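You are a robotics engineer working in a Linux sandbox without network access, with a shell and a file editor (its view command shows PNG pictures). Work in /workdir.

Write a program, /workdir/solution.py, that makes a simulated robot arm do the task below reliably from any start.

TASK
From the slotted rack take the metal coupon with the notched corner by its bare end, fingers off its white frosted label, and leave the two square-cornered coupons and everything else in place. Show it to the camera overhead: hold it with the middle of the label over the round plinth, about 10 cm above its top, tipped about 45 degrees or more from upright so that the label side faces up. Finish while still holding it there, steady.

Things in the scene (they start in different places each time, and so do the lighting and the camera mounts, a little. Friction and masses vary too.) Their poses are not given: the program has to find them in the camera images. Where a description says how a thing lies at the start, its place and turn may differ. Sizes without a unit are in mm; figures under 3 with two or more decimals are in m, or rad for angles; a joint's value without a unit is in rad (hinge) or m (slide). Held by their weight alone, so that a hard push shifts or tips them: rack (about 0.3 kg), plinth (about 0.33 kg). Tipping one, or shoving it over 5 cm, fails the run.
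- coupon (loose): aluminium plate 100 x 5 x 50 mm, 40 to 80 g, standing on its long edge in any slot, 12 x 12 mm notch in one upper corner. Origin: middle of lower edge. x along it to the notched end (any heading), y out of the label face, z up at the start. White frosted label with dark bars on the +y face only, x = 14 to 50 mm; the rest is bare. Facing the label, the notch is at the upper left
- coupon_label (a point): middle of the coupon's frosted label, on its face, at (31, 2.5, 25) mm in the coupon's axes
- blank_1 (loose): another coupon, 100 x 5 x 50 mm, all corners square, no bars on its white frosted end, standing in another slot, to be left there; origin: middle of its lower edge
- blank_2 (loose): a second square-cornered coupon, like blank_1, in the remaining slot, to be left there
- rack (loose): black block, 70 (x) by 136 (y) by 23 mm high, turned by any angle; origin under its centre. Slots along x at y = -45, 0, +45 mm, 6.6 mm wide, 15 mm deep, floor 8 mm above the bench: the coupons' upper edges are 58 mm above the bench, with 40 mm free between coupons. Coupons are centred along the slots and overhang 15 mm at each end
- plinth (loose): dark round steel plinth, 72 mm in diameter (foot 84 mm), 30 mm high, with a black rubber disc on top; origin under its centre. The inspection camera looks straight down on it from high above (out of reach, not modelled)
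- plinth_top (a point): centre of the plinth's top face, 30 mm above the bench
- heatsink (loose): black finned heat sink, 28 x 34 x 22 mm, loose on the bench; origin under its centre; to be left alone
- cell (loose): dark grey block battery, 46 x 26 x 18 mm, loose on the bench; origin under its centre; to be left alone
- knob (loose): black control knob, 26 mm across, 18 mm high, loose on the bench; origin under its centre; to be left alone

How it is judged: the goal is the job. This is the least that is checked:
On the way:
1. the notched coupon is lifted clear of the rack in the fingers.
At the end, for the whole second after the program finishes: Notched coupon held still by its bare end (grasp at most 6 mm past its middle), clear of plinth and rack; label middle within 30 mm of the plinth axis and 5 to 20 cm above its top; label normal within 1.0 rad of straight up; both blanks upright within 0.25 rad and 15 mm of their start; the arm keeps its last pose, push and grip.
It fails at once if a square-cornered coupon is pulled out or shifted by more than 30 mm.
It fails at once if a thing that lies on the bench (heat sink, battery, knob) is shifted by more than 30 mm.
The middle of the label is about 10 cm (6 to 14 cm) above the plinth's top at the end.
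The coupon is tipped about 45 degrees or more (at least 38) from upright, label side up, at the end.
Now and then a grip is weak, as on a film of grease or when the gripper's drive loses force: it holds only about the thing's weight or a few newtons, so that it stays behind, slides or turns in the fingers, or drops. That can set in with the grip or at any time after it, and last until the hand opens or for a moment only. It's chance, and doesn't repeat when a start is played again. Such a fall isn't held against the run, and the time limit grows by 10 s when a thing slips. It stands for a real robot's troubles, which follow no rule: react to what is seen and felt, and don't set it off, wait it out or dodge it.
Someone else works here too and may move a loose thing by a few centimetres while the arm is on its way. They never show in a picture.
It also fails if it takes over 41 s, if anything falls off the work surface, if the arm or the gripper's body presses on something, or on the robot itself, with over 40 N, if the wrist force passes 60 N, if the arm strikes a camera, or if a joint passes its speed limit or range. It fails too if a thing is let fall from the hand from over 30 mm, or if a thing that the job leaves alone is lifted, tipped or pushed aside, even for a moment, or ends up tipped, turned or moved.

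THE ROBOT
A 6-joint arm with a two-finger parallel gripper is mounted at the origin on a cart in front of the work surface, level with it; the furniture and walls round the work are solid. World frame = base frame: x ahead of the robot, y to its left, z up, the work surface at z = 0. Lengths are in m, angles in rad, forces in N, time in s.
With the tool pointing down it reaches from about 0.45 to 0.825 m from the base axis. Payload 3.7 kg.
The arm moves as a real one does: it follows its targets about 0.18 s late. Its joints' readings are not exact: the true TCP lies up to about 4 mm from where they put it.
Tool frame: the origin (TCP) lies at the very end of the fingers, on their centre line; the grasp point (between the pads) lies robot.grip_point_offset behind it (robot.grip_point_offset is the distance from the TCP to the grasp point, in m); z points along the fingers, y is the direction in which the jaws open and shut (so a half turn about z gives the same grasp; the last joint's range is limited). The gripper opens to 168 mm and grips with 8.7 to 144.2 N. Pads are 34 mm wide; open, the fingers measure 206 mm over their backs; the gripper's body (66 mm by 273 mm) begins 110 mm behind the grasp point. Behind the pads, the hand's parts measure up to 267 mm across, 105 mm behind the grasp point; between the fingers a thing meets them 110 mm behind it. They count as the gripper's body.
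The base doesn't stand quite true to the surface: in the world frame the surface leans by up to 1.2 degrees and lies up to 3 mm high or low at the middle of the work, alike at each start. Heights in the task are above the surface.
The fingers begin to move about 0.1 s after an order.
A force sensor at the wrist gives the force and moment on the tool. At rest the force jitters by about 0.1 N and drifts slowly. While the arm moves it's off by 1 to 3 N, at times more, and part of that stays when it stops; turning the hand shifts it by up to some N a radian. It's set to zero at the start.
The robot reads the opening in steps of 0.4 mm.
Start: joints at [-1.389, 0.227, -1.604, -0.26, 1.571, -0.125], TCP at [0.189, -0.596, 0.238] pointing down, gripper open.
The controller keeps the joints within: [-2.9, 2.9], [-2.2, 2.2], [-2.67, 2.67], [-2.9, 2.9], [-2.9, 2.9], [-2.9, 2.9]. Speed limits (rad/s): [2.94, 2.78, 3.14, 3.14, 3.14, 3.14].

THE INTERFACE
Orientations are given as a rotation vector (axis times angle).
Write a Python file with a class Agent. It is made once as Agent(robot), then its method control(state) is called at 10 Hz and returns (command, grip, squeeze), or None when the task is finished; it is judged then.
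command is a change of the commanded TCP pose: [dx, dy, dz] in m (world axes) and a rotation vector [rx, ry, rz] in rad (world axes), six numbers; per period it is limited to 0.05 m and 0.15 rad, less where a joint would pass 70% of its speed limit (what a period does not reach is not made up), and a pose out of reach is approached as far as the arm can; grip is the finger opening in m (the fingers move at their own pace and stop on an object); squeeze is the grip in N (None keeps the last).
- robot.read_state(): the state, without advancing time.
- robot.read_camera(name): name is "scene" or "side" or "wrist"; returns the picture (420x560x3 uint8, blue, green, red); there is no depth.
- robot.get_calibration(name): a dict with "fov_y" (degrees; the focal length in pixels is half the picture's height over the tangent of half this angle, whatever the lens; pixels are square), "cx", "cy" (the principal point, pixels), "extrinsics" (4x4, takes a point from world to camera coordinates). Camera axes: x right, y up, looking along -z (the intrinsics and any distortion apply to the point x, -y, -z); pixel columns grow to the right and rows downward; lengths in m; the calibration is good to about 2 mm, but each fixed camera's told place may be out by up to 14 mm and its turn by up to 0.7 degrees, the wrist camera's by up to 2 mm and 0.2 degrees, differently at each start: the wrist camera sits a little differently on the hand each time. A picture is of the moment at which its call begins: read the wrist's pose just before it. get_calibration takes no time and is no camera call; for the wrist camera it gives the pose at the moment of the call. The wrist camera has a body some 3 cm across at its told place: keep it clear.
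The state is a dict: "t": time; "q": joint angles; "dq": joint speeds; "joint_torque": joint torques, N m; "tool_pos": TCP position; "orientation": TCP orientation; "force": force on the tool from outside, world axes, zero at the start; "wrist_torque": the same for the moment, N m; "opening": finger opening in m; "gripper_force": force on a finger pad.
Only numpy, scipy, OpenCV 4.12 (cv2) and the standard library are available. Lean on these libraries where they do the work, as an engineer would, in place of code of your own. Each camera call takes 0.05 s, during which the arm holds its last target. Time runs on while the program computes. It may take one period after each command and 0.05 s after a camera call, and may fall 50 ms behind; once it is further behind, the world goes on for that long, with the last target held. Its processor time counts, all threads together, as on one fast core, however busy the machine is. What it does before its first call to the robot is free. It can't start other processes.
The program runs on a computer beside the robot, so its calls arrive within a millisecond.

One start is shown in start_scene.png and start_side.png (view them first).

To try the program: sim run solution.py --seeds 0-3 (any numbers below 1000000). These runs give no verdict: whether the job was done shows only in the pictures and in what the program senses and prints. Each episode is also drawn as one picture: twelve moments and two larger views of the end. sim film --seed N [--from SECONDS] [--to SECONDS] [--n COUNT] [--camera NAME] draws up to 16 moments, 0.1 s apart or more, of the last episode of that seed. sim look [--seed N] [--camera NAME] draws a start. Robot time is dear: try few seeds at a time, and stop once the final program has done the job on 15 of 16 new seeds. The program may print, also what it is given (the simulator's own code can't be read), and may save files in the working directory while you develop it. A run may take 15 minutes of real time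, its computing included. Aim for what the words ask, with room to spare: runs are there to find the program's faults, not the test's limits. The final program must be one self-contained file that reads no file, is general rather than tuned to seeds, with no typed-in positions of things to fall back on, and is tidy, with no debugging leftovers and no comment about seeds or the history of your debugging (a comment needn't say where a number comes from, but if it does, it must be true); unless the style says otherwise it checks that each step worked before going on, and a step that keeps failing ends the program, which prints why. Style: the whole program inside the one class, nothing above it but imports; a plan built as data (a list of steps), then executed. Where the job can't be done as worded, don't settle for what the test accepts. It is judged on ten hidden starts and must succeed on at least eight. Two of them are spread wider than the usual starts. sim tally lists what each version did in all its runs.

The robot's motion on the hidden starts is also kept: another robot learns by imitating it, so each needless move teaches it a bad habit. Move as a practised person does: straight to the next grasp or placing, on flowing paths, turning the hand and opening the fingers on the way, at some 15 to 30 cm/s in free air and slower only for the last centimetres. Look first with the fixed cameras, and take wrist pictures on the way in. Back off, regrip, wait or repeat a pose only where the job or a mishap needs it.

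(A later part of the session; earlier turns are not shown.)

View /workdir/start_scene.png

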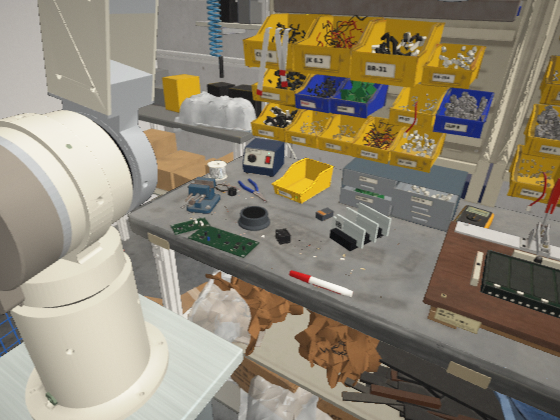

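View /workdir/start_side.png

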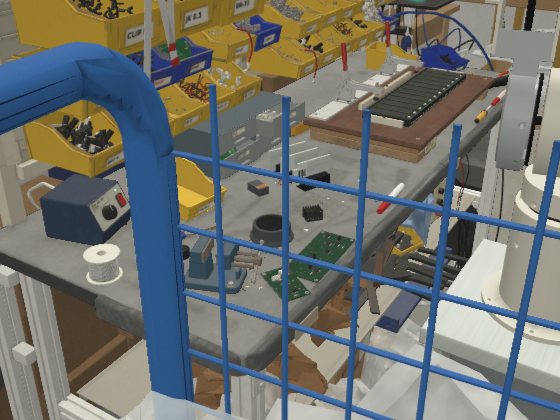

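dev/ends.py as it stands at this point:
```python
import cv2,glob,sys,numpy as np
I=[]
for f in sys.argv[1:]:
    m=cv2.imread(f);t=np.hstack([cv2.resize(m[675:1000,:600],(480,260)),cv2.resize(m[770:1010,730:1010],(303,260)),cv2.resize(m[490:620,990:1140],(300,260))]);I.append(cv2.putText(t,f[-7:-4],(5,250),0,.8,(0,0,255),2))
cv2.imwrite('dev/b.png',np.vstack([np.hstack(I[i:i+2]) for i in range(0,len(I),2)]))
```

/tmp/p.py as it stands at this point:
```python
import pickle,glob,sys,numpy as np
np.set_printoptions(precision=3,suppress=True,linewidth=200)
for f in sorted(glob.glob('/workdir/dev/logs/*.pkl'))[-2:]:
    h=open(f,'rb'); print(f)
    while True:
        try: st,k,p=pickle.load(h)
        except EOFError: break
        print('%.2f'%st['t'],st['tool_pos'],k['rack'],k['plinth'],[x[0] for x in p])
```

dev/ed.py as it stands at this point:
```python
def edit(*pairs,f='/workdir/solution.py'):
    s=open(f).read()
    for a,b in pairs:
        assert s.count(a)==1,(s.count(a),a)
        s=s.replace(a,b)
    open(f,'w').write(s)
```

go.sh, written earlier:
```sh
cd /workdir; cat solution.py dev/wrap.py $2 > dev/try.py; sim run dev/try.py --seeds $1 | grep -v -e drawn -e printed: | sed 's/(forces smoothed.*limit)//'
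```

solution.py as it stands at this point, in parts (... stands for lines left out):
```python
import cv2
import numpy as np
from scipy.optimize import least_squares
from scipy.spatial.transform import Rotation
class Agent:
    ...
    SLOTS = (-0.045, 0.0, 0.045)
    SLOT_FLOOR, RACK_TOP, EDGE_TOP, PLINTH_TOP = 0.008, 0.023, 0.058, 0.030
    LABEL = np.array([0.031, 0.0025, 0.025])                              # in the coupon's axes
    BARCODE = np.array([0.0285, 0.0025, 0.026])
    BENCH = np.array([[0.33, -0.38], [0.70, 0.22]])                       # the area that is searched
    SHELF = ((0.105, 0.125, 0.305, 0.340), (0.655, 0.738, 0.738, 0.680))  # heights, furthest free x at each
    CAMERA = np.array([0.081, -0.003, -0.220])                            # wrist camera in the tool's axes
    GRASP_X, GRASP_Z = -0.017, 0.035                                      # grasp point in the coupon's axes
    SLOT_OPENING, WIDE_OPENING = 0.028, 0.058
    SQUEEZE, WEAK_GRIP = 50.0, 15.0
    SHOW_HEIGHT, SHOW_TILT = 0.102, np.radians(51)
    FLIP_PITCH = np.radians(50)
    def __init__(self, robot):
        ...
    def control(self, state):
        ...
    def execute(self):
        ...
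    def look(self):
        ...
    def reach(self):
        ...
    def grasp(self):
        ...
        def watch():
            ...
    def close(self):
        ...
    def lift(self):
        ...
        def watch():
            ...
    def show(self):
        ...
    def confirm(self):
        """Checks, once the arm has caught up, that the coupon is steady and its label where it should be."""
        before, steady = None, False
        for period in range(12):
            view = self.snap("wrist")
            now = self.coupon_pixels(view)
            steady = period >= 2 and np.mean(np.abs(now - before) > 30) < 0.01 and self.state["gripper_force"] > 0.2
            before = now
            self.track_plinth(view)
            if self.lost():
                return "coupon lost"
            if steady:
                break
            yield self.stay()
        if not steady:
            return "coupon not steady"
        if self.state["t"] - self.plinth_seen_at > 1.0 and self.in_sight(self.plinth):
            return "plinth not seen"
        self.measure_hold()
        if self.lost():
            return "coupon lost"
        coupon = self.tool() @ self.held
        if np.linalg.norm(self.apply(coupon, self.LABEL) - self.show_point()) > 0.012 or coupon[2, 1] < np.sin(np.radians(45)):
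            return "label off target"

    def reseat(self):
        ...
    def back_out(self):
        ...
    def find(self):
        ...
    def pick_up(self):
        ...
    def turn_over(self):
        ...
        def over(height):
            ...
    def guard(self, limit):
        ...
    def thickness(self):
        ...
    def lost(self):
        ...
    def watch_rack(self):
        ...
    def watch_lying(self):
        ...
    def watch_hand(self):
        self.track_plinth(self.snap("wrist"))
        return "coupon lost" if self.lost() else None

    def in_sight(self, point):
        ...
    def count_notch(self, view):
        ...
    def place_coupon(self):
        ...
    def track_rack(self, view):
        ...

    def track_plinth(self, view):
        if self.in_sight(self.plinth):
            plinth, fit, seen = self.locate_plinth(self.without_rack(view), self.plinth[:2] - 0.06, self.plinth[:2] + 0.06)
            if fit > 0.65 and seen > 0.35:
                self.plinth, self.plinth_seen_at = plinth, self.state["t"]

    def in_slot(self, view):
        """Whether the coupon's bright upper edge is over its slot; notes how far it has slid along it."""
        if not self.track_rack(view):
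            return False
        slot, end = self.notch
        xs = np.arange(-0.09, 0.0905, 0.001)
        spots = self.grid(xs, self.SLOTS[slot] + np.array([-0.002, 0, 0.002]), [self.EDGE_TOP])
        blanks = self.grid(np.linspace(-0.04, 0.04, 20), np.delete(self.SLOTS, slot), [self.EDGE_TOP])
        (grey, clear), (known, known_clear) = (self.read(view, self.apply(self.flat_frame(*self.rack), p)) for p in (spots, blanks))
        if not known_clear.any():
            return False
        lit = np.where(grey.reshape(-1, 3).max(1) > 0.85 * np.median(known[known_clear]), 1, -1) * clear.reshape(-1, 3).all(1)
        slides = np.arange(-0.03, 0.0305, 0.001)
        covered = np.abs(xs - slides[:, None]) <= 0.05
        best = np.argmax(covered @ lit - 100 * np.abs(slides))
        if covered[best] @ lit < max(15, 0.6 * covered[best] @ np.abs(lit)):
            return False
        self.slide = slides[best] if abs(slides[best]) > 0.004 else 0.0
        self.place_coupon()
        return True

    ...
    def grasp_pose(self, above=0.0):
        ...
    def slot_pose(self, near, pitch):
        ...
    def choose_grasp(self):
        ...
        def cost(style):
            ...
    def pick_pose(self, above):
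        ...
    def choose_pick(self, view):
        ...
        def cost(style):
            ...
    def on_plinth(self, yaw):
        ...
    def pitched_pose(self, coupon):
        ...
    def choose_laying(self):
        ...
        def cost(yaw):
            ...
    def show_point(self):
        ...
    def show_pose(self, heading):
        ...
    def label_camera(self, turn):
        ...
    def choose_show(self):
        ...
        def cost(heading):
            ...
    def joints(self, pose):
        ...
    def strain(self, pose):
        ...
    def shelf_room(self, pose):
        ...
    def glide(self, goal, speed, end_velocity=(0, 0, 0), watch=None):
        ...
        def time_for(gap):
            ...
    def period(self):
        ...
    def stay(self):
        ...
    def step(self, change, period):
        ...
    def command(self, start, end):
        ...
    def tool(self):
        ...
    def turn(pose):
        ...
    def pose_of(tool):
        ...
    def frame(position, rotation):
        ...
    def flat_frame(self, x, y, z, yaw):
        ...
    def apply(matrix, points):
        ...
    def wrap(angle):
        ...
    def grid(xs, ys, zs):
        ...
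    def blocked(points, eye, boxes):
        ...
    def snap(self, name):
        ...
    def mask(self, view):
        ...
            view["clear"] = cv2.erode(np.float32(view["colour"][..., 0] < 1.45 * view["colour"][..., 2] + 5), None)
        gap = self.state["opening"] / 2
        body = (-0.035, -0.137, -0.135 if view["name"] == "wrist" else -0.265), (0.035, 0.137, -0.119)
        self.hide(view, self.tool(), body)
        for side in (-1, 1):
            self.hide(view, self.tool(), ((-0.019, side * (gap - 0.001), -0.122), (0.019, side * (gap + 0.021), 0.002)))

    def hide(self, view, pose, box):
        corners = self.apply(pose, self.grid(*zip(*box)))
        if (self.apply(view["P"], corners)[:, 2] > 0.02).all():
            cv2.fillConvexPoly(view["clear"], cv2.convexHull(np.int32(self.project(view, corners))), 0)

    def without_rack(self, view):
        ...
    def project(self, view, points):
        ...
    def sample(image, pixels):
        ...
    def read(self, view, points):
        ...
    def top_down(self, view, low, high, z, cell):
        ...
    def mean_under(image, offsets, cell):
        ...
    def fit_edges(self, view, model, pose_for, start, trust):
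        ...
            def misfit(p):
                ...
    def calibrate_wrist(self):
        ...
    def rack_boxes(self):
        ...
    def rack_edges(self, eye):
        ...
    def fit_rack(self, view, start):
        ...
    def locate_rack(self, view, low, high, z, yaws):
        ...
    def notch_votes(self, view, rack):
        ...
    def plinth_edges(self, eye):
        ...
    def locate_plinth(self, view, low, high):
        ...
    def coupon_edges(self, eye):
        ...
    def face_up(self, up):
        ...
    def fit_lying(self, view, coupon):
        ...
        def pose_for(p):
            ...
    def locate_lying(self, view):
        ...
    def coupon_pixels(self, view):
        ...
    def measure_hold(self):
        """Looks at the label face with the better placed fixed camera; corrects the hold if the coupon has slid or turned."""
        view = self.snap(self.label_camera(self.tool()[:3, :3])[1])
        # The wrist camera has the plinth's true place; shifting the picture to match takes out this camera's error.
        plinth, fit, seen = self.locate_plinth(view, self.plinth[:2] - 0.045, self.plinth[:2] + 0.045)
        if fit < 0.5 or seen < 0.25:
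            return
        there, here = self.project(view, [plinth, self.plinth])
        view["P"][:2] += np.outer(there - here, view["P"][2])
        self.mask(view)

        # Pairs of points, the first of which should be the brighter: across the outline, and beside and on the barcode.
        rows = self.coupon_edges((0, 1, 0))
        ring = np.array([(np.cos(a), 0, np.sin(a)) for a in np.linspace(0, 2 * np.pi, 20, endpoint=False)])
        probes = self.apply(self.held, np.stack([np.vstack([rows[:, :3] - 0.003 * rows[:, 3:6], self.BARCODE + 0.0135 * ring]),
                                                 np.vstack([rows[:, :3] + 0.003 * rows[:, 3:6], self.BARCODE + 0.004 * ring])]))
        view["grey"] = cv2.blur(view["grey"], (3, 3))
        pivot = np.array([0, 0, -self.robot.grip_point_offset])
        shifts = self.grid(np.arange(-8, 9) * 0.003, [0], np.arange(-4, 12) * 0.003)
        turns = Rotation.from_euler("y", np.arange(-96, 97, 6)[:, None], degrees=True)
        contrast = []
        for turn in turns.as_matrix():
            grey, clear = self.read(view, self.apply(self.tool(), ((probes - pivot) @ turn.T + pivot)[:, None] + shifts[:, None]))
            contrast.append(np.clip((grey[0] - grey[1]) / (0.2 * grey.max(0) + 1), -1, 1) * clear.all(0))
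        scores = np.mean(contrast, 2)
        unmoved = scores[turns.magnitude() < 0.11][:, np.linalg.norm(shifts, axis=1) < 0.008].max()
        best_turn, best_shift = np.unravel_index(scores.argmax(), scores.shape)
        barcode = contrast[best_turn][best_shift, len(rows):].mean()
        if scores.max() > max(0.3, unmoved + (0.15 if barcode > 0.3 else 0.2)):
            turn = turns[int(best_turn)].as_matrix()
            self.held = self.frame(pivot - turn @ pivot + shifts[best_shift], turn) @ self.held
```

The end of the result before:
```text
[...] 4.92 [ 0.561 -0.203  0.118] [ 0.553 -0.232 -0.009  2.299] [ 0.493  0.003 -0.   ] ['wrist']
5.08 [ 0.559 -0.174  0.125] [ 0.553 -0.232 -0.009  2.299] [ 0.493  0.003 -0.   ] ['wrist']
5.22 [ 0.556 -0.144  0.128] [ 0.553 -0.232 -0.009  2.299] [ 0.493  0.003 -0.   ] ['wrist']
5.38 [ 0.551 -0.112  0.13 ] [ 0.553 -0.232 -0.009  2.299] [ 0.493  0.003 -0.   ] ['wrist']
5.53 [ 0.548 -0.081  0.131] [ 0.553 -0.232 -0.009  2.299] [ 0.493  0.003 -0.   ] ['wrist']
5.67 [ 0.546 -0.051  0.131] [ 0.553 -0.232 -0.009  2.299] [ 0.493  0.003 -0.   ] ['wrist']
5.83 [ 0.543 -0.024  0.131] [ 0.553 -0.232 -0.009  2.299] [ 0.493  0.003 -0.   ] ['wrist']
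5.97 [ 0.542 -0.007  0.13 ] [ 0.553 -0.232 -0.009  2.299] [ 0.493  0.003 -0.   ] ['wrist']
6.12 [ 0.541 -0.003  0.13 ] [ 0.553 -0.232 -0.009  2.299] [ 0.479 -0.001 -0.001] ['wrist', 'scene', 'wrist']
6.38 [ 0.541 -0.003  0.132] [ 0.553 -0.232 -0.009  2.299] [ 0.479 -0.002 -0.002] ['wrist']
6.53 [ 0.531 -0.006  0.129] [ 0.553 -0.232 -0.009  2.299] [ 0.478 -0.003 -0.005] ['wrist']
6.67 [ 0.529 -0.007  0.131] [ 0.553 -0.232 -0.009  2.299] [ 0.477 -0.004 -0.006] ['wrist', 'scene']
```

```bash
cd /workdir && sim run solution.py --seeds 308-315 | sed 's/(forces smoothed.*limit)//'
```

```text
seed 308: ran (7.08 s, 0.08 s of it while the program computed)
  peaks : {'wrist_N': 2.58, 'joint_speed': 0.31}; upsets: ['plinth was moved 21 mm at 2.4 s']
  printed:
    The label is shown over the plinth.
seed 309: ran (7.68 s, 0.08 s of it while the program computed)
  peaks : {'wrist_N': 2.3, 'joint_speed': 0.4}
  printed:
    The label is shown over the plinth.
seed 310: ran (9.07 s, 0.07 s of it while the program computed)
  peaks : {'wrist_N': 2.38, 'joint_speed': 0.37}
  printed:
    The label is shown over the plinth.
seed 311: ran (8.27 s, 0.07 s of it while the program computed)
  peaks : {'wrist_N': 3.45, 'joint_speed': 0.43}
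  printed:
    The label is shown over the plinth.
seed 312: ran (9.22 s, 0.07 s of it while the program computed)
  peaks : {'wrist_N': 4.18, 'joint_speed': 0.39}; upsets: ['plinth was moved 31 mm at 3.7 s']
  printed:
    6.5 s, confirm: plinth not seen
    6.8 s, confirm: plinth not seen
    7.2 s, confirm: plinth not seen
    7.5 s, confirm: plinth not seen
    7.9 s, confirm: plinth not seen
    Giving up in step 'confirm': plinth not seen.
seed 313: ran (7.42 s, 0.07 s of it while the program computed)
  peaks : {'wrist_N': 2.37, 'joint_speed': 0.27}; upsets: ['plinth was moved 16 mm at 2.2 s']
  printed:
    The label is shown over the plinth.
seed 314: ran (7.92 s, 0.07 s of it while the program computed)
  peaks : {'wrist_N': 2.22, 'joint_speed': 0.28}; upsets: ['plinth was moved 18 mm at 3.2 s']
  printed:
    The label is shown over the plinth.
seed 315: ran (9.32 s, 0.07 s of it while the program computed)
  peaks : {'wrist_N': 2.78, 'joint_speed': 0.29}
  printed:
    The label is shown over the plinth.
seed 308 drawn, picture: /workdir/pics/film_96_308.png
seed 309 drawn, picture: /workdir/pics/film_96_309.png
seed 310 drawn, picture: /workdir/pics/film_96_310.png
seed 311 drawn, picture: /workdir/pics/film_96_311.png
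seed 312 drawn, picture: /workdir/pics/film_96_312.png
seed 313 drawn, picture: /workdir/pics/film_96_313.png
seed 314 drawn, picture: /workdir/pics/film_96_314.png
seed 315 drawn, picture: /workdir/pics/film_96_315.png
8 run
```

View /workdir/pics/film_96_312.png

```bash
cd /workdir && python3 dev/ends.py pics/film_96_3{08,09,10,11,12,13,14,15}.png; sh dev/go.sh 312; sed -i 's/\[-2:\]/[-1:]/' /tmp/p.py; python3 /tmp/p.py | tail -32; cat dev/t15.py dev/off.py
```

View /workdir/dev/b.png

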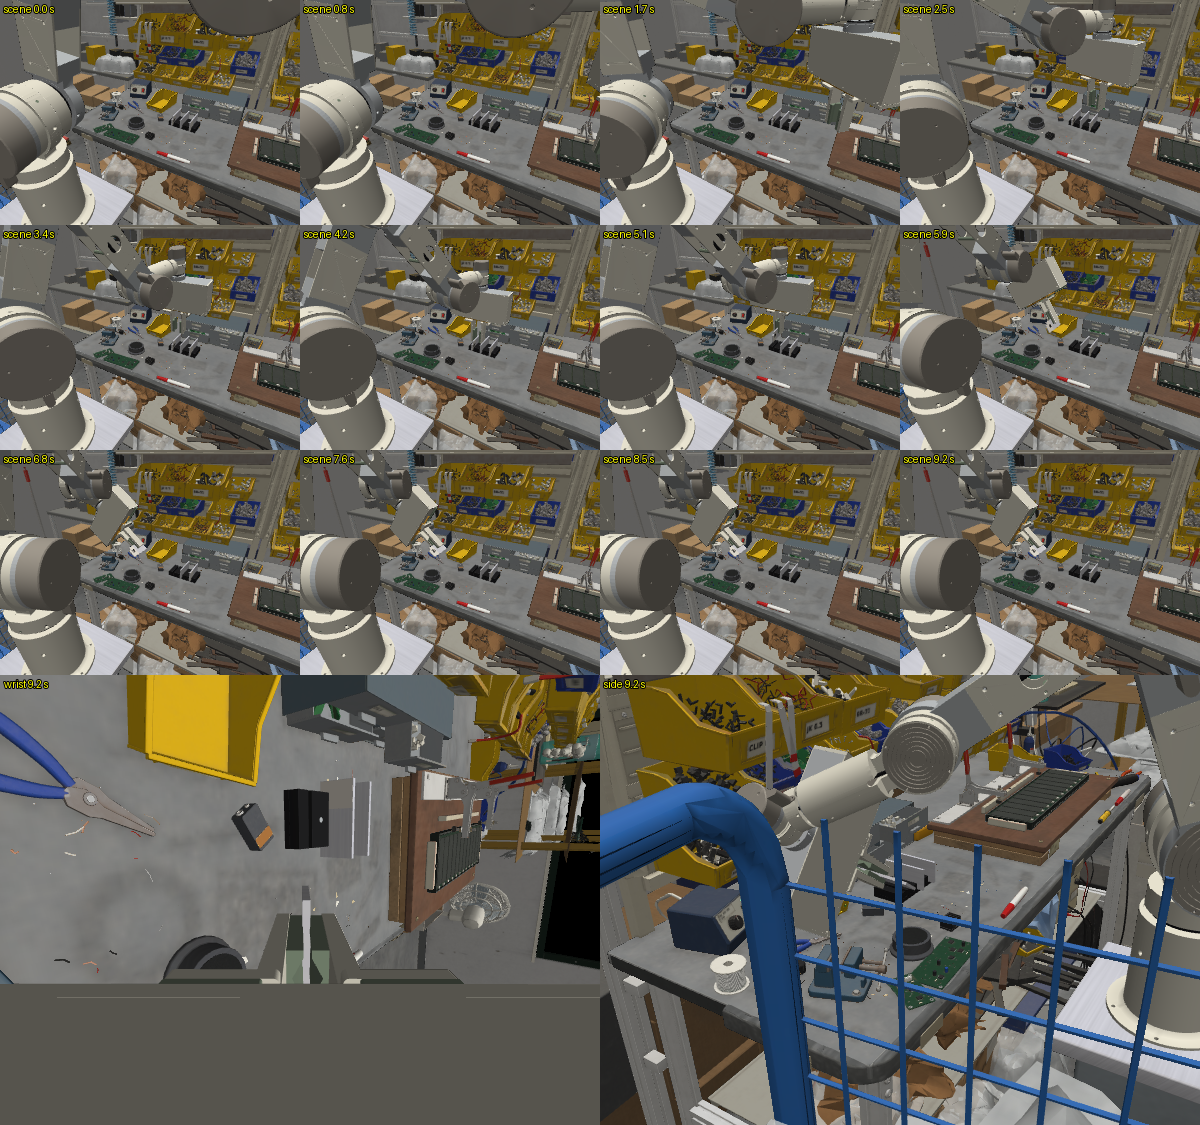

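```text
seed 312: ran (9.22 s, 0.07 s of it while the program computed)
  peaks : {'wrist_N': 4.18, 'joint_speed': 0.39}; upsets: ['plinth was moved 31 mm at 3.7 s']
    confirm t=6.5 label off [ 1.1352 -0.4847  1.5211] tip 50 votes [-9.5 20.2] F 50 room 0.092 lean 0.00
    6.5 s, confirm: plinth not seen
    confirm t=6.8 label off [ 0.2653 -1.3811  1.2482] tip 51 votes [-9.5 20.2] F 50 room 0.092 lean 0.00
    6.8 s, confirm: plinth not seen
    confirm t=7.2 label off [ 0.1108 -0.6264  0.9086] tip 51 votes [-9.5 20.2] F 50 room 0.092 lean 0.00
    7.2 s, confirm: plinth not seen
    confirm t=7.5 label off [ 0.0897 -0.5625  0.8595] tip 51 votes [-9.5 20.2] F 50 room 0.092 lean 0.00
    7.5 s, confirm: plinth not seen
    confirm t=7.9 label off [ 0.0889 -0.5564  0.8556] tip 51 votes [-9.5 20.2] F 50 room 0.092 lean 0.00
    7.9 s, confirm: plinth not seen
    Giving up in step 'confirm': plinth not seen.
1 run
3.17 [ 0.601 -0.125  0.105] [ 0.599 -0.153 -0.007  3.105] [ 0.475  0.05  -0.   ] ['wrist']
3.32 [ 0.61  -0.114  0.091] [ 0.599 -0.153 -0.008  3.105] [ 0.475  0.05  -0.   ] ['wrist']
3.47 [ 0.617 -0.109  0.079] [ 0.599 -0.154 -0.008  3.106] [ 0.475  0.05  -0.   ] ['wrist']
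3.62 [ 0.619 -0.108  0.067] [ 0.599 -0.154 -0.008  3.106] [ 0.475  0.05  -0.   ] ['wrist']
3.77 [ 0.619 -0.108  0.053] [ 0.599 -0.154 -0.009  3.106] [ 0.475  0.05  -0.   ] ['wrist']
3.92 [ 0.618 -0.109  0.039] [ 0.599 -0.154 -0.009  3.107] [ 0.475  0.05  -0.   ] ['wrist']
4.07 [ 0.617 -0.109  0.029] [ 0.599 -0.154 -0.009  3.107] [ 0.475  0.05  -0.   ] []
4.17 [ 0.617 -0.109  0.026] [ 0.599 -0.154 -0.009  3.107] [ 0.475  0.05  -0.   ] []
4.27 [ 0.618 -0.11   0.025] [ 0.599 -0.154 -0.009  3.107] [ 0.475  0.05  -0.   ] []
4.37 [ 0.618 -0.11   0.025] [ 0.599 -0.154 -0.009  3.107] [ 0.475  0.05  -0.   ] ['wrist']
4.52 [ 0.618 -0.11   0.025] [ 0.599 -0.154 -0.009  3.107] [ 0.475  0.05  -0.   ] ['wrist']
4.67 [ 0.617 -0.11   0.027] [ 0.599 -0.154 -0.009  3.107] [ 0.475  0.05  -0.   ] ['wrist']
4.82 [ 0.618 -0.11   0.037] [ 0.599 -0.154 -0.009  3.107] [ 0.475  0.05  -0.   ] ['wrist']
4.97 [ 0.619 -0.11   0.055] [ 0.599 -0.154 -0.009  3.107] [ 0.475  0.05  -0.   ] ['wrist']
5.12 [ 0.62  -0.111  0.078] [ 0.599 -0.154 -0.009  3.107] [ 0.475  0.05  -0.   ] ['wrist']
5.27 [ 0.615 -0.108  0.096] [ 0.599 -0.154 -0.009  3.107] [ 0.475  0.05  -0.   ] ['wrist']
5.42 [ 0.606 -0.093  0.109] [ 0.599 -0.154 -0.009  3.107] [ 0.475  0.05  -0.   ] ['wrist']
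5.57 [ 0.593 -0.069  0.118] [ 0.599 -0.154 -0.009  3.107] [ 0.475  0.05  -0.   ] ['wrist']
5.72 [ 0.579 -0.044  0.123] [ 0.599 -0.154 -0.009  3.107] [ 0.475  0.05  -0.   ] ['wrist']
5.87 [ 0.564 -0.019  0.127] [ 0.599 -0.154 -0.009  3.107] [ 0.475  0.05  -0.   ] ['wrist']
6.02 [0.549 0.007 0.129] [ 0.599 -0.154 -0.009  3.107] [ 0.475  0.05  -0.   ] ['wrist']
6.17 [0.535 0.031 0.13 ] [ 0.599 -0.154 -0.009  3.107] [ 0.475  0.05  -0.   ] ['wrist']
6.32 [0.527 0.046 0.131] [ 0.599 -0.154 -0.009  3.107] [ 0.475  0.05  -0.   ] ['wrist']
6.47 [0.524 0.049 0.132] [ 0.599 -0.154 -0.009  3.107] [ 0.475  0.05  -0.   ] ['wrist', 'wrist']
6.67 [0.524 0.048 0.132] [ 0.599 -0.154 -0.009  3.107] [ 0.475  0.05  -0.   ] ['wrist']
6.82 [0.523 0.048 0.131] [ 0.599 -0.154 -0.009  3.107] [ 0.475  0.05  -0.   ] ['wrist', 'wrist']
7.02 [0.523 0.049 0.131] [ 0.599 -0.154 -0.009  3.107] [ 0.475  0.05  -0.   ] ['wrist']
7.17 [0.523 0.049 0.131] [ 0.599 -0.154 -0.009  3.107] [ 0.475  0.05  -0.   ] ['wrist', 'wrist']
7.37 [0.523 0.049 0.131] [ 0.599 -0.154 -0.009  3.107] [ 0.475  0.05  -0.   ] ['wrist']
7.52 [0.523 0.049 0.131] [ 0.599 -0.154 -0.009  3.107] [ 0.475  0.05  -0.   ] ['wrist', 'wrist']
7.72 [0.523 0.049 0.131] [ 0.599 -0.154 -0.009  3.107] [ 0.475  0.05  -0.   ] ['wrist']
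7.87 [0.523 0.049 0.131] [ 0.599 -0.154 -0.009  3.107] [ 0.475  0.05  -0.   ] ['wrist']
from off import *
np.set_printoptions(precision=1)
d0=pickle.load(open(sorted(glob.glob('dev/start_*'))[0],'rb'))
n=len(glob.glob('dev/logs/*'))
for i in list(range(0,11))+[18,19,20,n-4,n-3]:
    L=load(i);P=[p for st,k,ps in L for p in ps]
    r=Rb();r.set('side',*d0['side'],P[0][3]);r.set(*P[0]);r.set(*P[1]);r.st=P[0][3];A=Agent(r);list(A.look());z=[]
    for p in P[2:]:
        if p[0]!='wrist':continue
        r.set(*p);v=A.snap('wrist');A.rack=L[-1][1]['rack'];A.track_plinth(v)
        if A.plinth_seen_at==p[3]['t']: z.append(A.plinth[2]*1e3)
    print(i,A.rack[:3]*1e3,A.plinth[:2]*1e3,np.array(z[::2]))
import sys;sys.path[:0]=['dev','.']
from lg import *;import numpy as np,cv2,time
from solution import Agent
np.set_printoptions(precision=2,suppress=True,linewidth=220)
class Rb:
    grip_point_offset=.0115
    def __init__(s):s.d={}
    def set(s,n,im,c,st):s.d[n]=(im,c);s.st=st
    def read_state(s):return s.st
    def get_calibration(s,n):return s.d[n][1]
    def read_camera(s,n):return s.d[n][0]
```

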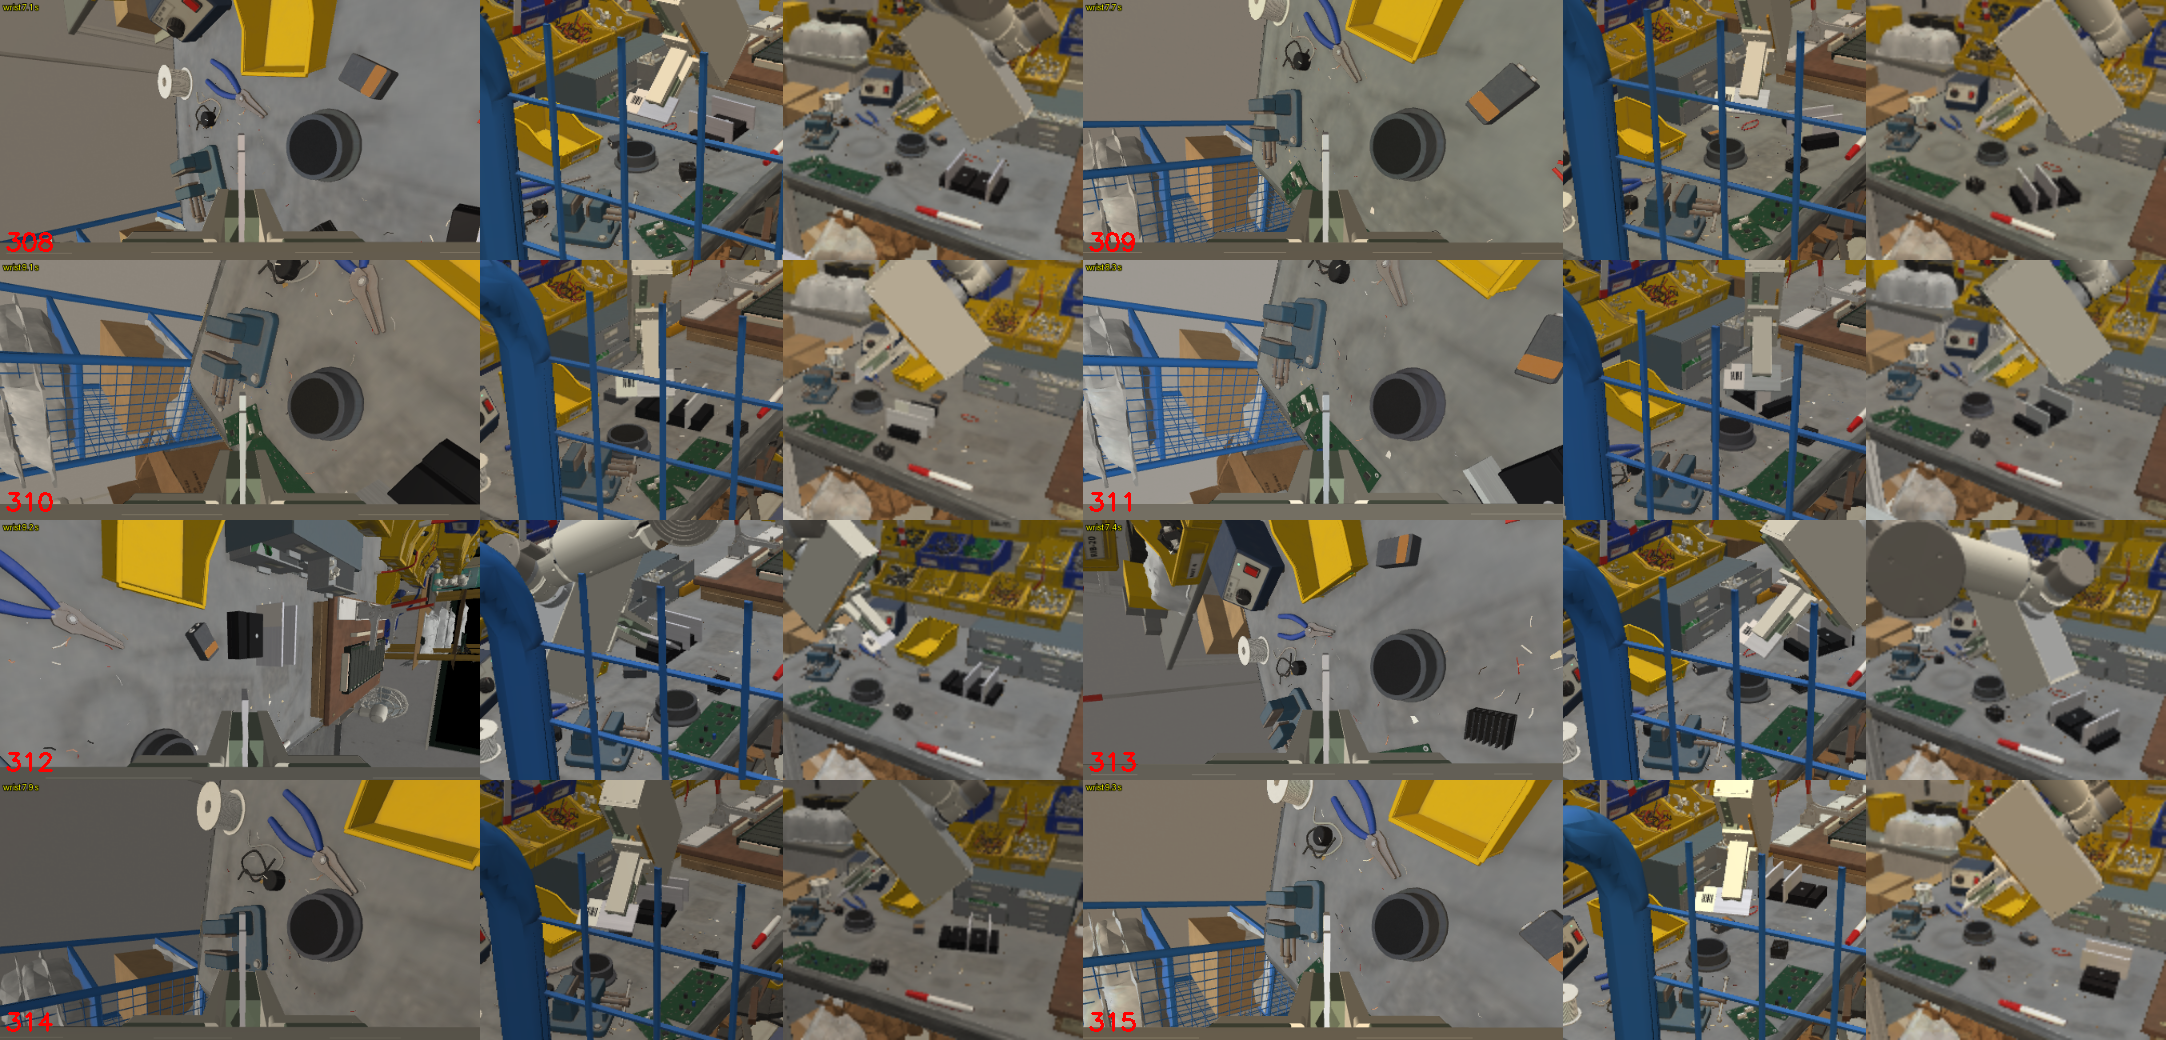

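```bash
cd /workdir && cp solution.py dev/v21.py && cat > /tmp/e.py <<'E'
import sys; sys.path.insert(0,'/workdir/dev')
from ed import edit
edit(('''        self.track_plinth(self.snap("wrist"))
        return "coupon lost" if self.lost() else None
''','''        if self.in_sight(self.plinth):
            self.track_plinth(self.snap("wrist"))
        self.spot_plinth()
        return "coupon lost" if self.lost() else None
'''),
('''        if self.in_sight(self.plinth):
            plinth, fit, seen = self.locate_plinth(self.without''','''        if view["name"] != "wrist" or self.in_sight(self.plinth):
            plinth, fit, seen = self.locate_plinth(self.without'''),
('''    def in_slot(self, view):''','''    def spot_plinth(self):
        """The scene camera, lined up on the rack, stands in while the wrist camera does not see the plinth."""
        if self.state["t"] - self.plinth_seen_at > 0.4:
            view = self.snap("scene")
            rack, fit, seen = self.locate_rack(view, self.rack[:2] - 0.025, self.rack[:2] + 0.025, self.rack[2], self.rack[3:])
            if fit > 0.5 and seen > 0.5:
                self.line_up(view, rack[:3], self.rack[:3])
                self.plinth = np.r_[self.plinth[:2], self.rack[2]]
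                self.track_plinth(view)

    def in_slot(self, view):'''),
('''        if self.state["t"] - self.plinth_seen_at > 1.0 and self.in_sight(self.plinth):
''','''        self.spot_plinth()
        if self.state["t"] - self.plinth_seen_at > 1.0:
'''),
('''        # The wrist camera has the plinth's true place; shifting the picture to match takes out this camera's error.
''',''),
('''        there, here = self.project(view, [plinth, self.plinth])
        view["P"][:2] += np.outer(there - here, view["P"][2])
        self.mask(view)
''','''        self.line_up(view, plinth, self.plinth)
'''),
('''    def hide(self, view, pose, box):''','''    def line_up(self, view, seen_at, known_at):
        """Takes out a fixed camera's error by shifting its projection so that a thing is seen at its known place."""
        there, here = self.project(view, [seen_at, known_at])
        view["P"][:2] += np.outer(there - here, view["P"][2])
        self.mask(view)

    def hide(self, view, pose, box):'''))
E
python3 /tmp/e.py; cat > dev/t23.py <<'E'
from off import *
np.set_printoptions(precision=1)
d0=pickle.load(open(sorted(glob.glob('dev/start_*'))[0],'rb'))
n=len(glob.glob('dev/logs/*'))
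for i in range(n):
    L=load(i)
    if not L or L[-1][1]['rack'] is None or L[-1][1]['plinth'] is None: continue
    P=[p for st,k,ps in L for p in ps]
    S=[p for p in P if p[0]=='scene']
    if not S: continue
    r=Rb();r.set('side',*d0['side'],P[0][3]);r.set(*S[0]);A=Agent(r);out=[]
    for p in (S[0],S[-1])[:len(S)]:
        r.set(*p);A.state=p[3];A.rack=L[-1][1]['rack'].copy();A.notch=L[-1][1]['notch'];A.touched=True
        ref=L[-1][1]['plinth'];A.plinth=np.r_[ref[:2]+(.03,-.02),0];A.plinth_seen_at=-9
        v=A.snap('scene');rk,f,s=A.locate_rack(v,A.rack[:2]-.025,A.rack[:2]+.025,A.rack[2],A.rack[3:])
        t=time.time();A.spot_plinth();t=time.time()-t
        out.append('t%4.1f rack %.2f %.2f %s %s %2.0fms'%(p[3]['t'],f,s,'ok' if A.plinth_seen_at>-9 else '--',(A.plinth-ref)*1e3 if A.plinth_seen_at>-9 else '',t*1e3))
    print(i,' | '.join(out))
E
python3 dev/t23.py
```

```text
Traceback (most recent call last):
  File "/workdir/dev/t23.py", line 17, in <module>
    out.append('t%4.1f rack %.2f %.2f %s %s %2.0fms'%(p[3]['t'],f,s,'ok' if A.plinth_seen_at>-9 else '--',(A.plinth-ref)*1e3 if A.plinth_seen_at>-9 else '',t*1e3))
                                                                                                           ~~~~~~~~^~~~
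ValueError: operands could not be broadcast together with shapes (3,) (2,)
```

```bash
cd /workdir && sed -i "s/    if not S: continue/    if not S or len(L[-1][1]['plinth'])<3: continue/" dev/t23.py && python3 dev/t23.py
```

```text
38 t 0.1 rack 0.97 1.00 ok [ 25.9 -18.3  -5.6] 29ms
39 t 0.1 rack 0.98 1.00 ok [ 6.7  5.  -1.6] 27ms
40 t 0.1 rack 0.98 1.00 ok [  2.8 -15.3  -4.3] 24ms
41 t 0.1 rack 1.00 1.00 ok [ 3.6 -3.7 -2.3] 24ms | t11.2 rack 0.98 1.00 ok [ 2.8 -3.1 -2.3] 25ms
42 t 0.1 rack 1.00 1.00 ok [ 2.5 -3.5 -3.8] 24ms
43 t 0.1 rack 0.98 1.00 ok [-2.1 -1.2 -2.1] 29ms
44 t 0.1 rack 1.00 1.00 ok [ 2.5 -3.7 -4.8] 24ms
45 t 0.1 rack 0.98 1.00 ok [ 2.9 -0.1 -3.7] 31ms
46 t 0.1 rack 0.98 1.00 ok [-12.3  -6.2  -1.9] 28ms | t 6.9 rack 0.79 1.00 ok [ 7.8  5.5 -1.9] 25ms
47 t 0.1 rack 1.00 1.00 ok [30.8 17.3 -2.8] 31ms | t 6.7 rack 0.86 1.00 ok [ 2.4  5.8 -2.8] 26ms
48 t 0.1 rack 0.98 1.00 ok [14.6  8.2 -8.5] 30ms
```

```bash
cd /workdir && sh dev/go.sh 301,306,312; sed -i 's/\[-1:\]/[-3:]/' /tmp/p.py; python3 /tmp/p.py | awk '$1>3.6 || /logs/'
```

```text
seed 301: ran (7.77 s, 0.07 s of it while the program computed)
  peaks : {'wrist_N': 3.44, 'joint_speed': 0.38}; upsets: ['plinth was moved 23 mm at 2.9 s']
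    confirm t=6.4 label off [8.5866 5.3696 0.9928] tip 51 votes [-5.4  6.6] F 50 room 0.053 lean 0.00
    The label is shown over the plinth.
seed 306: ran (7.56 s, 0.06 s of it while the program computed)
  peaks : {'wrist_N': 3.68, 'joint_speed': 0.34}; upsets: ['plinth was moved 31 mm at 2.5 s']
    confirm t=6.2 label off [3.6501 5.6083 0.9849] tip 51 votes [-3.4  2.1] F 50 room 0.054 lean 0.00
    The label is shown over the plinth.
seed 312: ran (8.62 s, 0.07 s of it while the program computed)
  peaks : {'wrist_N': 3.65, 'joint_speed': 0.36}; upsets: ['plinth was moved 31 mm at 3.7 s']
    confirm t=6.7 label off [ 9.8982 12.1107  1.364 ] tip 51 votes [-9.5 20.1] F 50 room 0.108 lean 0.00
    6.7 s, confirm: label off target
    confirm t=7.3 label off [ 0.4228 -1.1223  0.7634] tip 51 votes [-9.5 20.1] F 50 room 0.117 lean 0.00
    The label is shown over the plinth.
3 run
/workdir/dev/logs/1799221863497_262806.pkl
3.62 [ 0.619 -0.108  0.067] [ 0.599 -0.154 -0.008  3.106] [ 0.475  0.05  -0.   ] ['wrist']
3.77 [ 0.619 -0.108  0.053] [ 0.599 -0.154 -0.009  3.106] [ 0.475  0.05  -0.   ] ['wrist']
3.92 [ 0.618 -0.109  0.039] [ 0.599 -0.154 -0.009  3.106] [ 0.475  0.05  -0.   ] ['wrist']
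4.08 [ 0.617 -0.109  0.029] [ 0.599 -0.154 -0.009  3.106] [ 0.475  0.05  -0.   ] []
4.17 [ 0.617 -0.109  0.026] [ 0.599 -0.154 -0.009  3.106] [ 0.475  0.05  -0.   ] []
4.28 [ 0.618 -0.109  0.025] [ 0.599 -0.154 -0.009  3.106] [ 0.475  0.05  -0.   ] []
4.38 [ 0.618 -0.11   0.025] [ 0.599 -0.154 -0.009  3.106] [ 0.458  0.063 -0.009] ['scene']
4.53 [ 0.618 -0.11   0.025] [ 0.599 -0.154 -0.009  3.106] [ 0.458  0.063 -0.009] []
4.62 [ 0.617 -0.11   0.025] [ 0.599 -0.154 -0.009  3.106] [ 0.458  0.063 -0.009] []
4.72 [ 0.617 -0.11   0.031] [ 0.599 -0.154 -0.009  3.106] [ 0.458  0.063 -0.009] []
4.83 [ 0.618 -0.11   0.04 ] [ 0.599 -0.154 -0.009  3.106] [ 0.459  0.064 -0.009] ['scene']
4.97 [ 0.62  -0.111  0.056] [ 0.599 -0.154 -0.009  3.106] [ 0.459  0.064 -0.009] []
5.08 [ 0.62  -0.11   0.071] [ 0.599 -0.154 -0.009  3.106] [ 0.459  0.064 -0.009] []
5.17 [ 0.618 -0.11   0.087] [ 0.599 -0.154 -0.009  3.106] [ 0.459  0.064 -0.009] []
5.28 [ 0.613 -0.107  0.098] [ 0.599 -0.154 -0.009  3.106] [ 0.459  0.064 -0.009] ['scene']
5.42 [ 0.606 -0.093  0.109] [ 0.599 -0.154 -0.009  3.106] [ 0.459  0.064 -0.009] []
5.53 [ 0.594 -0.079  0.112] [ 0.599 -0.154 -0.009  3.106] [ 0.459  0.064 -0.009] []
5.62 [ 0.583 -0.058  0.117] [ 0.599 -0.154 -0.009  3.106] [ 0.459  0.064 -0.009] []
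5.72 [ 0.572 -0.038  0.121] [ 0.599 -0.154 -0.009  3.106] [ 0.459  0.064 -0.009] ['scene']
5.88 [ 0.555 -0.01   0.123] [ 0.599 -0.154 -0.009  3.106] [ 0.459  0.064 -0.009] ['wrist']
6.03 [0.538 0.015 0.124] [ 0.599 -0.154 -0.009  3.106] [ 0.459  0.064 -0.009] ['wrist']
6.17 [0.523 0.04  0.124] [ 0.599 -0.154 -0.009  3.106] [ 0.459  0.064 -0.009] ['wrist', 'scene']
6.38 [0.511 0.059 0.123] [ 0.599 -0.154 -0.009  3.106] [ 0.449  0.051 -0.008] ['wrist']
6.53 [0.509 0.062 0.124] [ 0.599 -0.154 -0.009  3.106] [ 0.449  0.05  -0.008] ['wrist']
6.67 [0.508 0.062 0.123] [ 0.599 -0.154 -0.009  3.106] [ 0.449  0.05  -0.008] ['wrist', 'scene', 'wrist']
6.92 [0.507 0.062 0.123] [ 0.599 -0.154 -0.009  3.106] [ 0.449  0.05  -0.008] ['wrist']
7.08 [0.499 0.054 0.122] [ 0.599 -0.154 -0.009  3.106] [ 0.45   0.051 -0.008] ['wrist']
7.22 [0.499 0.05  0.124] [ 0.599 -0.154 -0.009  3.106] [ 0.45   0.051 -0.007] ['wrist', 'scene']
/workdir/dev/logs/1799221863509_219769.pkl
3.73 [ 0.593 -0.219  0.03 ] [ 0.578 -0.207 -0.008  2.502] [ 0.467 -0.019 -0.   ] []
3.83 [ 0.593 -0.219  0.027] [ 0.578 -0.207 -0.008  2.502] [ 0.467 -0.019 -0.   ] []
3.92 [ 0.593 -0.219  0.026] [ 0.578 -0.207 -0.008  2.502] [ 0.467 -0.019 -0.   ] []
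4.03 [ 0.593 -0.219  0.026] [ 0.578 -0.207 -0.008  2.502] [ 0.484 -0.003 -0.008] ['scene']
4.17 [ 0.593 -0.219  0.026] [ 0.578 -0.207 -0.008  2.502] [ 0.484 -0.003 -0.008] []
4.28 [ 0.592 -0.218  0.027] [ 0.578 -0.207 -0.008  2.502] [ 0.484 -0.003 -0.008] []
4.38 [ 0.592 -0.218  0.032] [ 0.578 -0.207 -0.008  2.502] [ 0.484 -0.003 -0.008] []
4.47 [ 0.592 -0.218  0.041] [ 0.578 -0.207 -0.008  2.502] [ 0.484 -0.003 -0.008] ['scene']
4.62 [ 0.594 -0.219  0.058] [ 0.578 -0.207 -0.008  2.502] [ 0.484 -0.003 -0.008] []
4.72 [ 0.592 -0.218  0.07 ] [ 0.578 -0.207 -0.008  2.502] [ 0.484 -0.003 -0.008] []
4.83 [ 0.592 -0.218  0.087] [ 0.578 -0.207 -0.008  2.502] [ 0.484 -0.003 -0.008] []
4.92 [ 0.591 -0.214  0.101] [ 0.578 -0.207 -0.008  2.502] [ 0.485 -0.002 -0.008] ['scene']
5.08 [ 0.587 -0.198  0.111] [ 0.578 -0.207 -0.008  2.502] [ 0.485 -0.002 -0.008] []
5.17 [ 0.581 -0.183  0.115] [ 0.578 -0.207 -0.008  2.502] [ 0.485 -0.002 -0.008] []
5.28 [ 0.575 -0.16   0.119] [ 0.578 -0.207 -0.008  2.502] [ 0.485 -0.002 -0.008] []
5.38 [ 0.569 -0.137  0.122] [ 0.578 -0.207 -0.008  2.502] [ 0.484 -0.003 -0.008] ['scene']
5.53 [ 0.56  -0.105  0.123] [ 0.578 -0.207 -0.008  2.502] [ 0.484 -0.003 -0.008] []
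5.62 [ 0.553 -0.087  0.124] [ 0.578 -0.207 -0.008  2.502] [ 0.484 -0.003 -0.008] []
5.72 [ 0.548 -0.064  0.123] [ 0.578 -0.207 -0.008  2.502] [ 0.484 -0.003 -0.008] ['wrist']
5.88 [ 0.541 -0.039  0.122] [ 0.578 -0.207 -0.008  2.502] [ 0.484 -0.003 -0.008] ['wrist', 'scene']
6.08 [ 0.535 -0.019  0.121] [ 0.578 -0.207 -0.008  2.502] [ 0.476 -0.009 -0.008] ['wrist']
6.22 [ 0.533 -0.015  0.121] [ 0.578 -0.207 -0.008  2.502] [ 0.476 -0.009 -0.008] ['wrist']
6.38 [ 0.533 -0.015  0.121] [ 0.578 -0.207 -0.008  2.502] [ 0.476 -0.009 -0.008] ['wrist', 'scene']
/workdir/dev/logs/1799221863581_251439.pkl
3.61 [ 0.565 -0.245  0.024] [ 0.553 -0.232 -0.009  2.3  ] [ 0.493  0.003 -0.   ] []
3.71 [ 0.565 -0.245  0.024] [ 0.553 -0.232 -0.009  2.3  ] [ 0.48   0.001 -0.009] ['scene']
3.86 [ 0.565 -0.245  0.024] [ 0.553 -0.232 -0.009  2.3  ] [ 0.48   0.001 -0.009] []
3.96 [ 0.564 -0.245  0.025] [ 0.553 -0.232 -0.009  2.3  ] [ 0.48   0.001 -0.009] []
4.06 [ 0.563 -0.244  0.029] [ 0.553 -0.232 -0.009  2.3  ] [ 0.48   0.001 -0.009] []
4.16 [ 0.564 -0.245  0.039] [ 0.553 -0.232 -0.009  2.3  ] [ 0.48   0.002 -0.009] ['scene']
4.31 [ 0.566 -0.245  0.055] [ 0.553 -0.232 -0.009  2.3  ] [ 0.48   0.002 -0.009] []
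4.41 [ 0.564 -0.244  0.069] [ 0.553 -0.232 -0.009  2.3  ] [ 0.48   0.002 -0.009] []
4.51 [ 0.565 -0.244  0.086] [ 0.553 -0.232 -0.009  2.3  ] [ 0.48   0.002 -0.009] []
4.61 [ 0.564 -0.241  0.099] [ 0.553 -0.232 -0.009  2.3  ] [ 0.48   0.002 -0.009] ['scene']
4.76 [ 0.562 -0.226  0.11 ] [ 0.553 -0.232 -0.009  2.3  ] [ 0.48   0.002 -0.009] []
4.86 [ 0.558 -0.212  0.115] [ 0.553 -0.232 -0.009  2.3  ] [ 0.48   0.002 -0.009] []
4.96 [ 0.556 -0.19   0.119] [ 0.553 -0.232 -0.009  2.3  ] [ 0.48   0.002 -0.009] []
5.06 [ 0.552 -0.167  0.122] [ 0.553 -0.232 -0.009  2.3  ] [ 0.48   0.002 -0.009] ['scene']
5.21 [ 0.548 -0.135  0.125] [ 0.553 -0.232 -0.009  2.3  ] [ 0.48   0.002 -0.009] []
5.31 [ 0.544 -0.115  0.126] [ 0.553 -0.232 -0.009  2.3  ] [ 0.48   0.002 -0.009] []
5.41 [ 0.54  -0.091  0.126] [ 0.553 -0.232 -0.009  2.3  ] [ 0.48   0.002 -0.009] []
5.51 [ 0.537 -0.069  0.125] [ 0.553 -0.232 -0.009  2.3  ] [ 0.48   0.002 -0.009] ['wrist', 'scene']
5.71 [ 0.533 -0.039  0.124] [ 0.553 -0.232 -0.009  2.3  ] [ 0.48   0.002 -0.009] ['wrist']
5.86 [ 0.53  -0.02   0.124] [ 0.553 -0.232 -0.009  2.3  ] [ 0.476 -0.005 -0.009] ['wrist']
6.01 [ 0.528 -0.01   0.122] [ 0.553 -0.232 -0.009  2.3  ] [ 0.476 -0.005 -0.009] ['wrist']
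6.16 [ 0.528 -0.009  0.123] [ 0.553 -0.232 -0.009  2.3  ] [ 0.476 -0.005 -0.008] ['wrist', 'scene']
```

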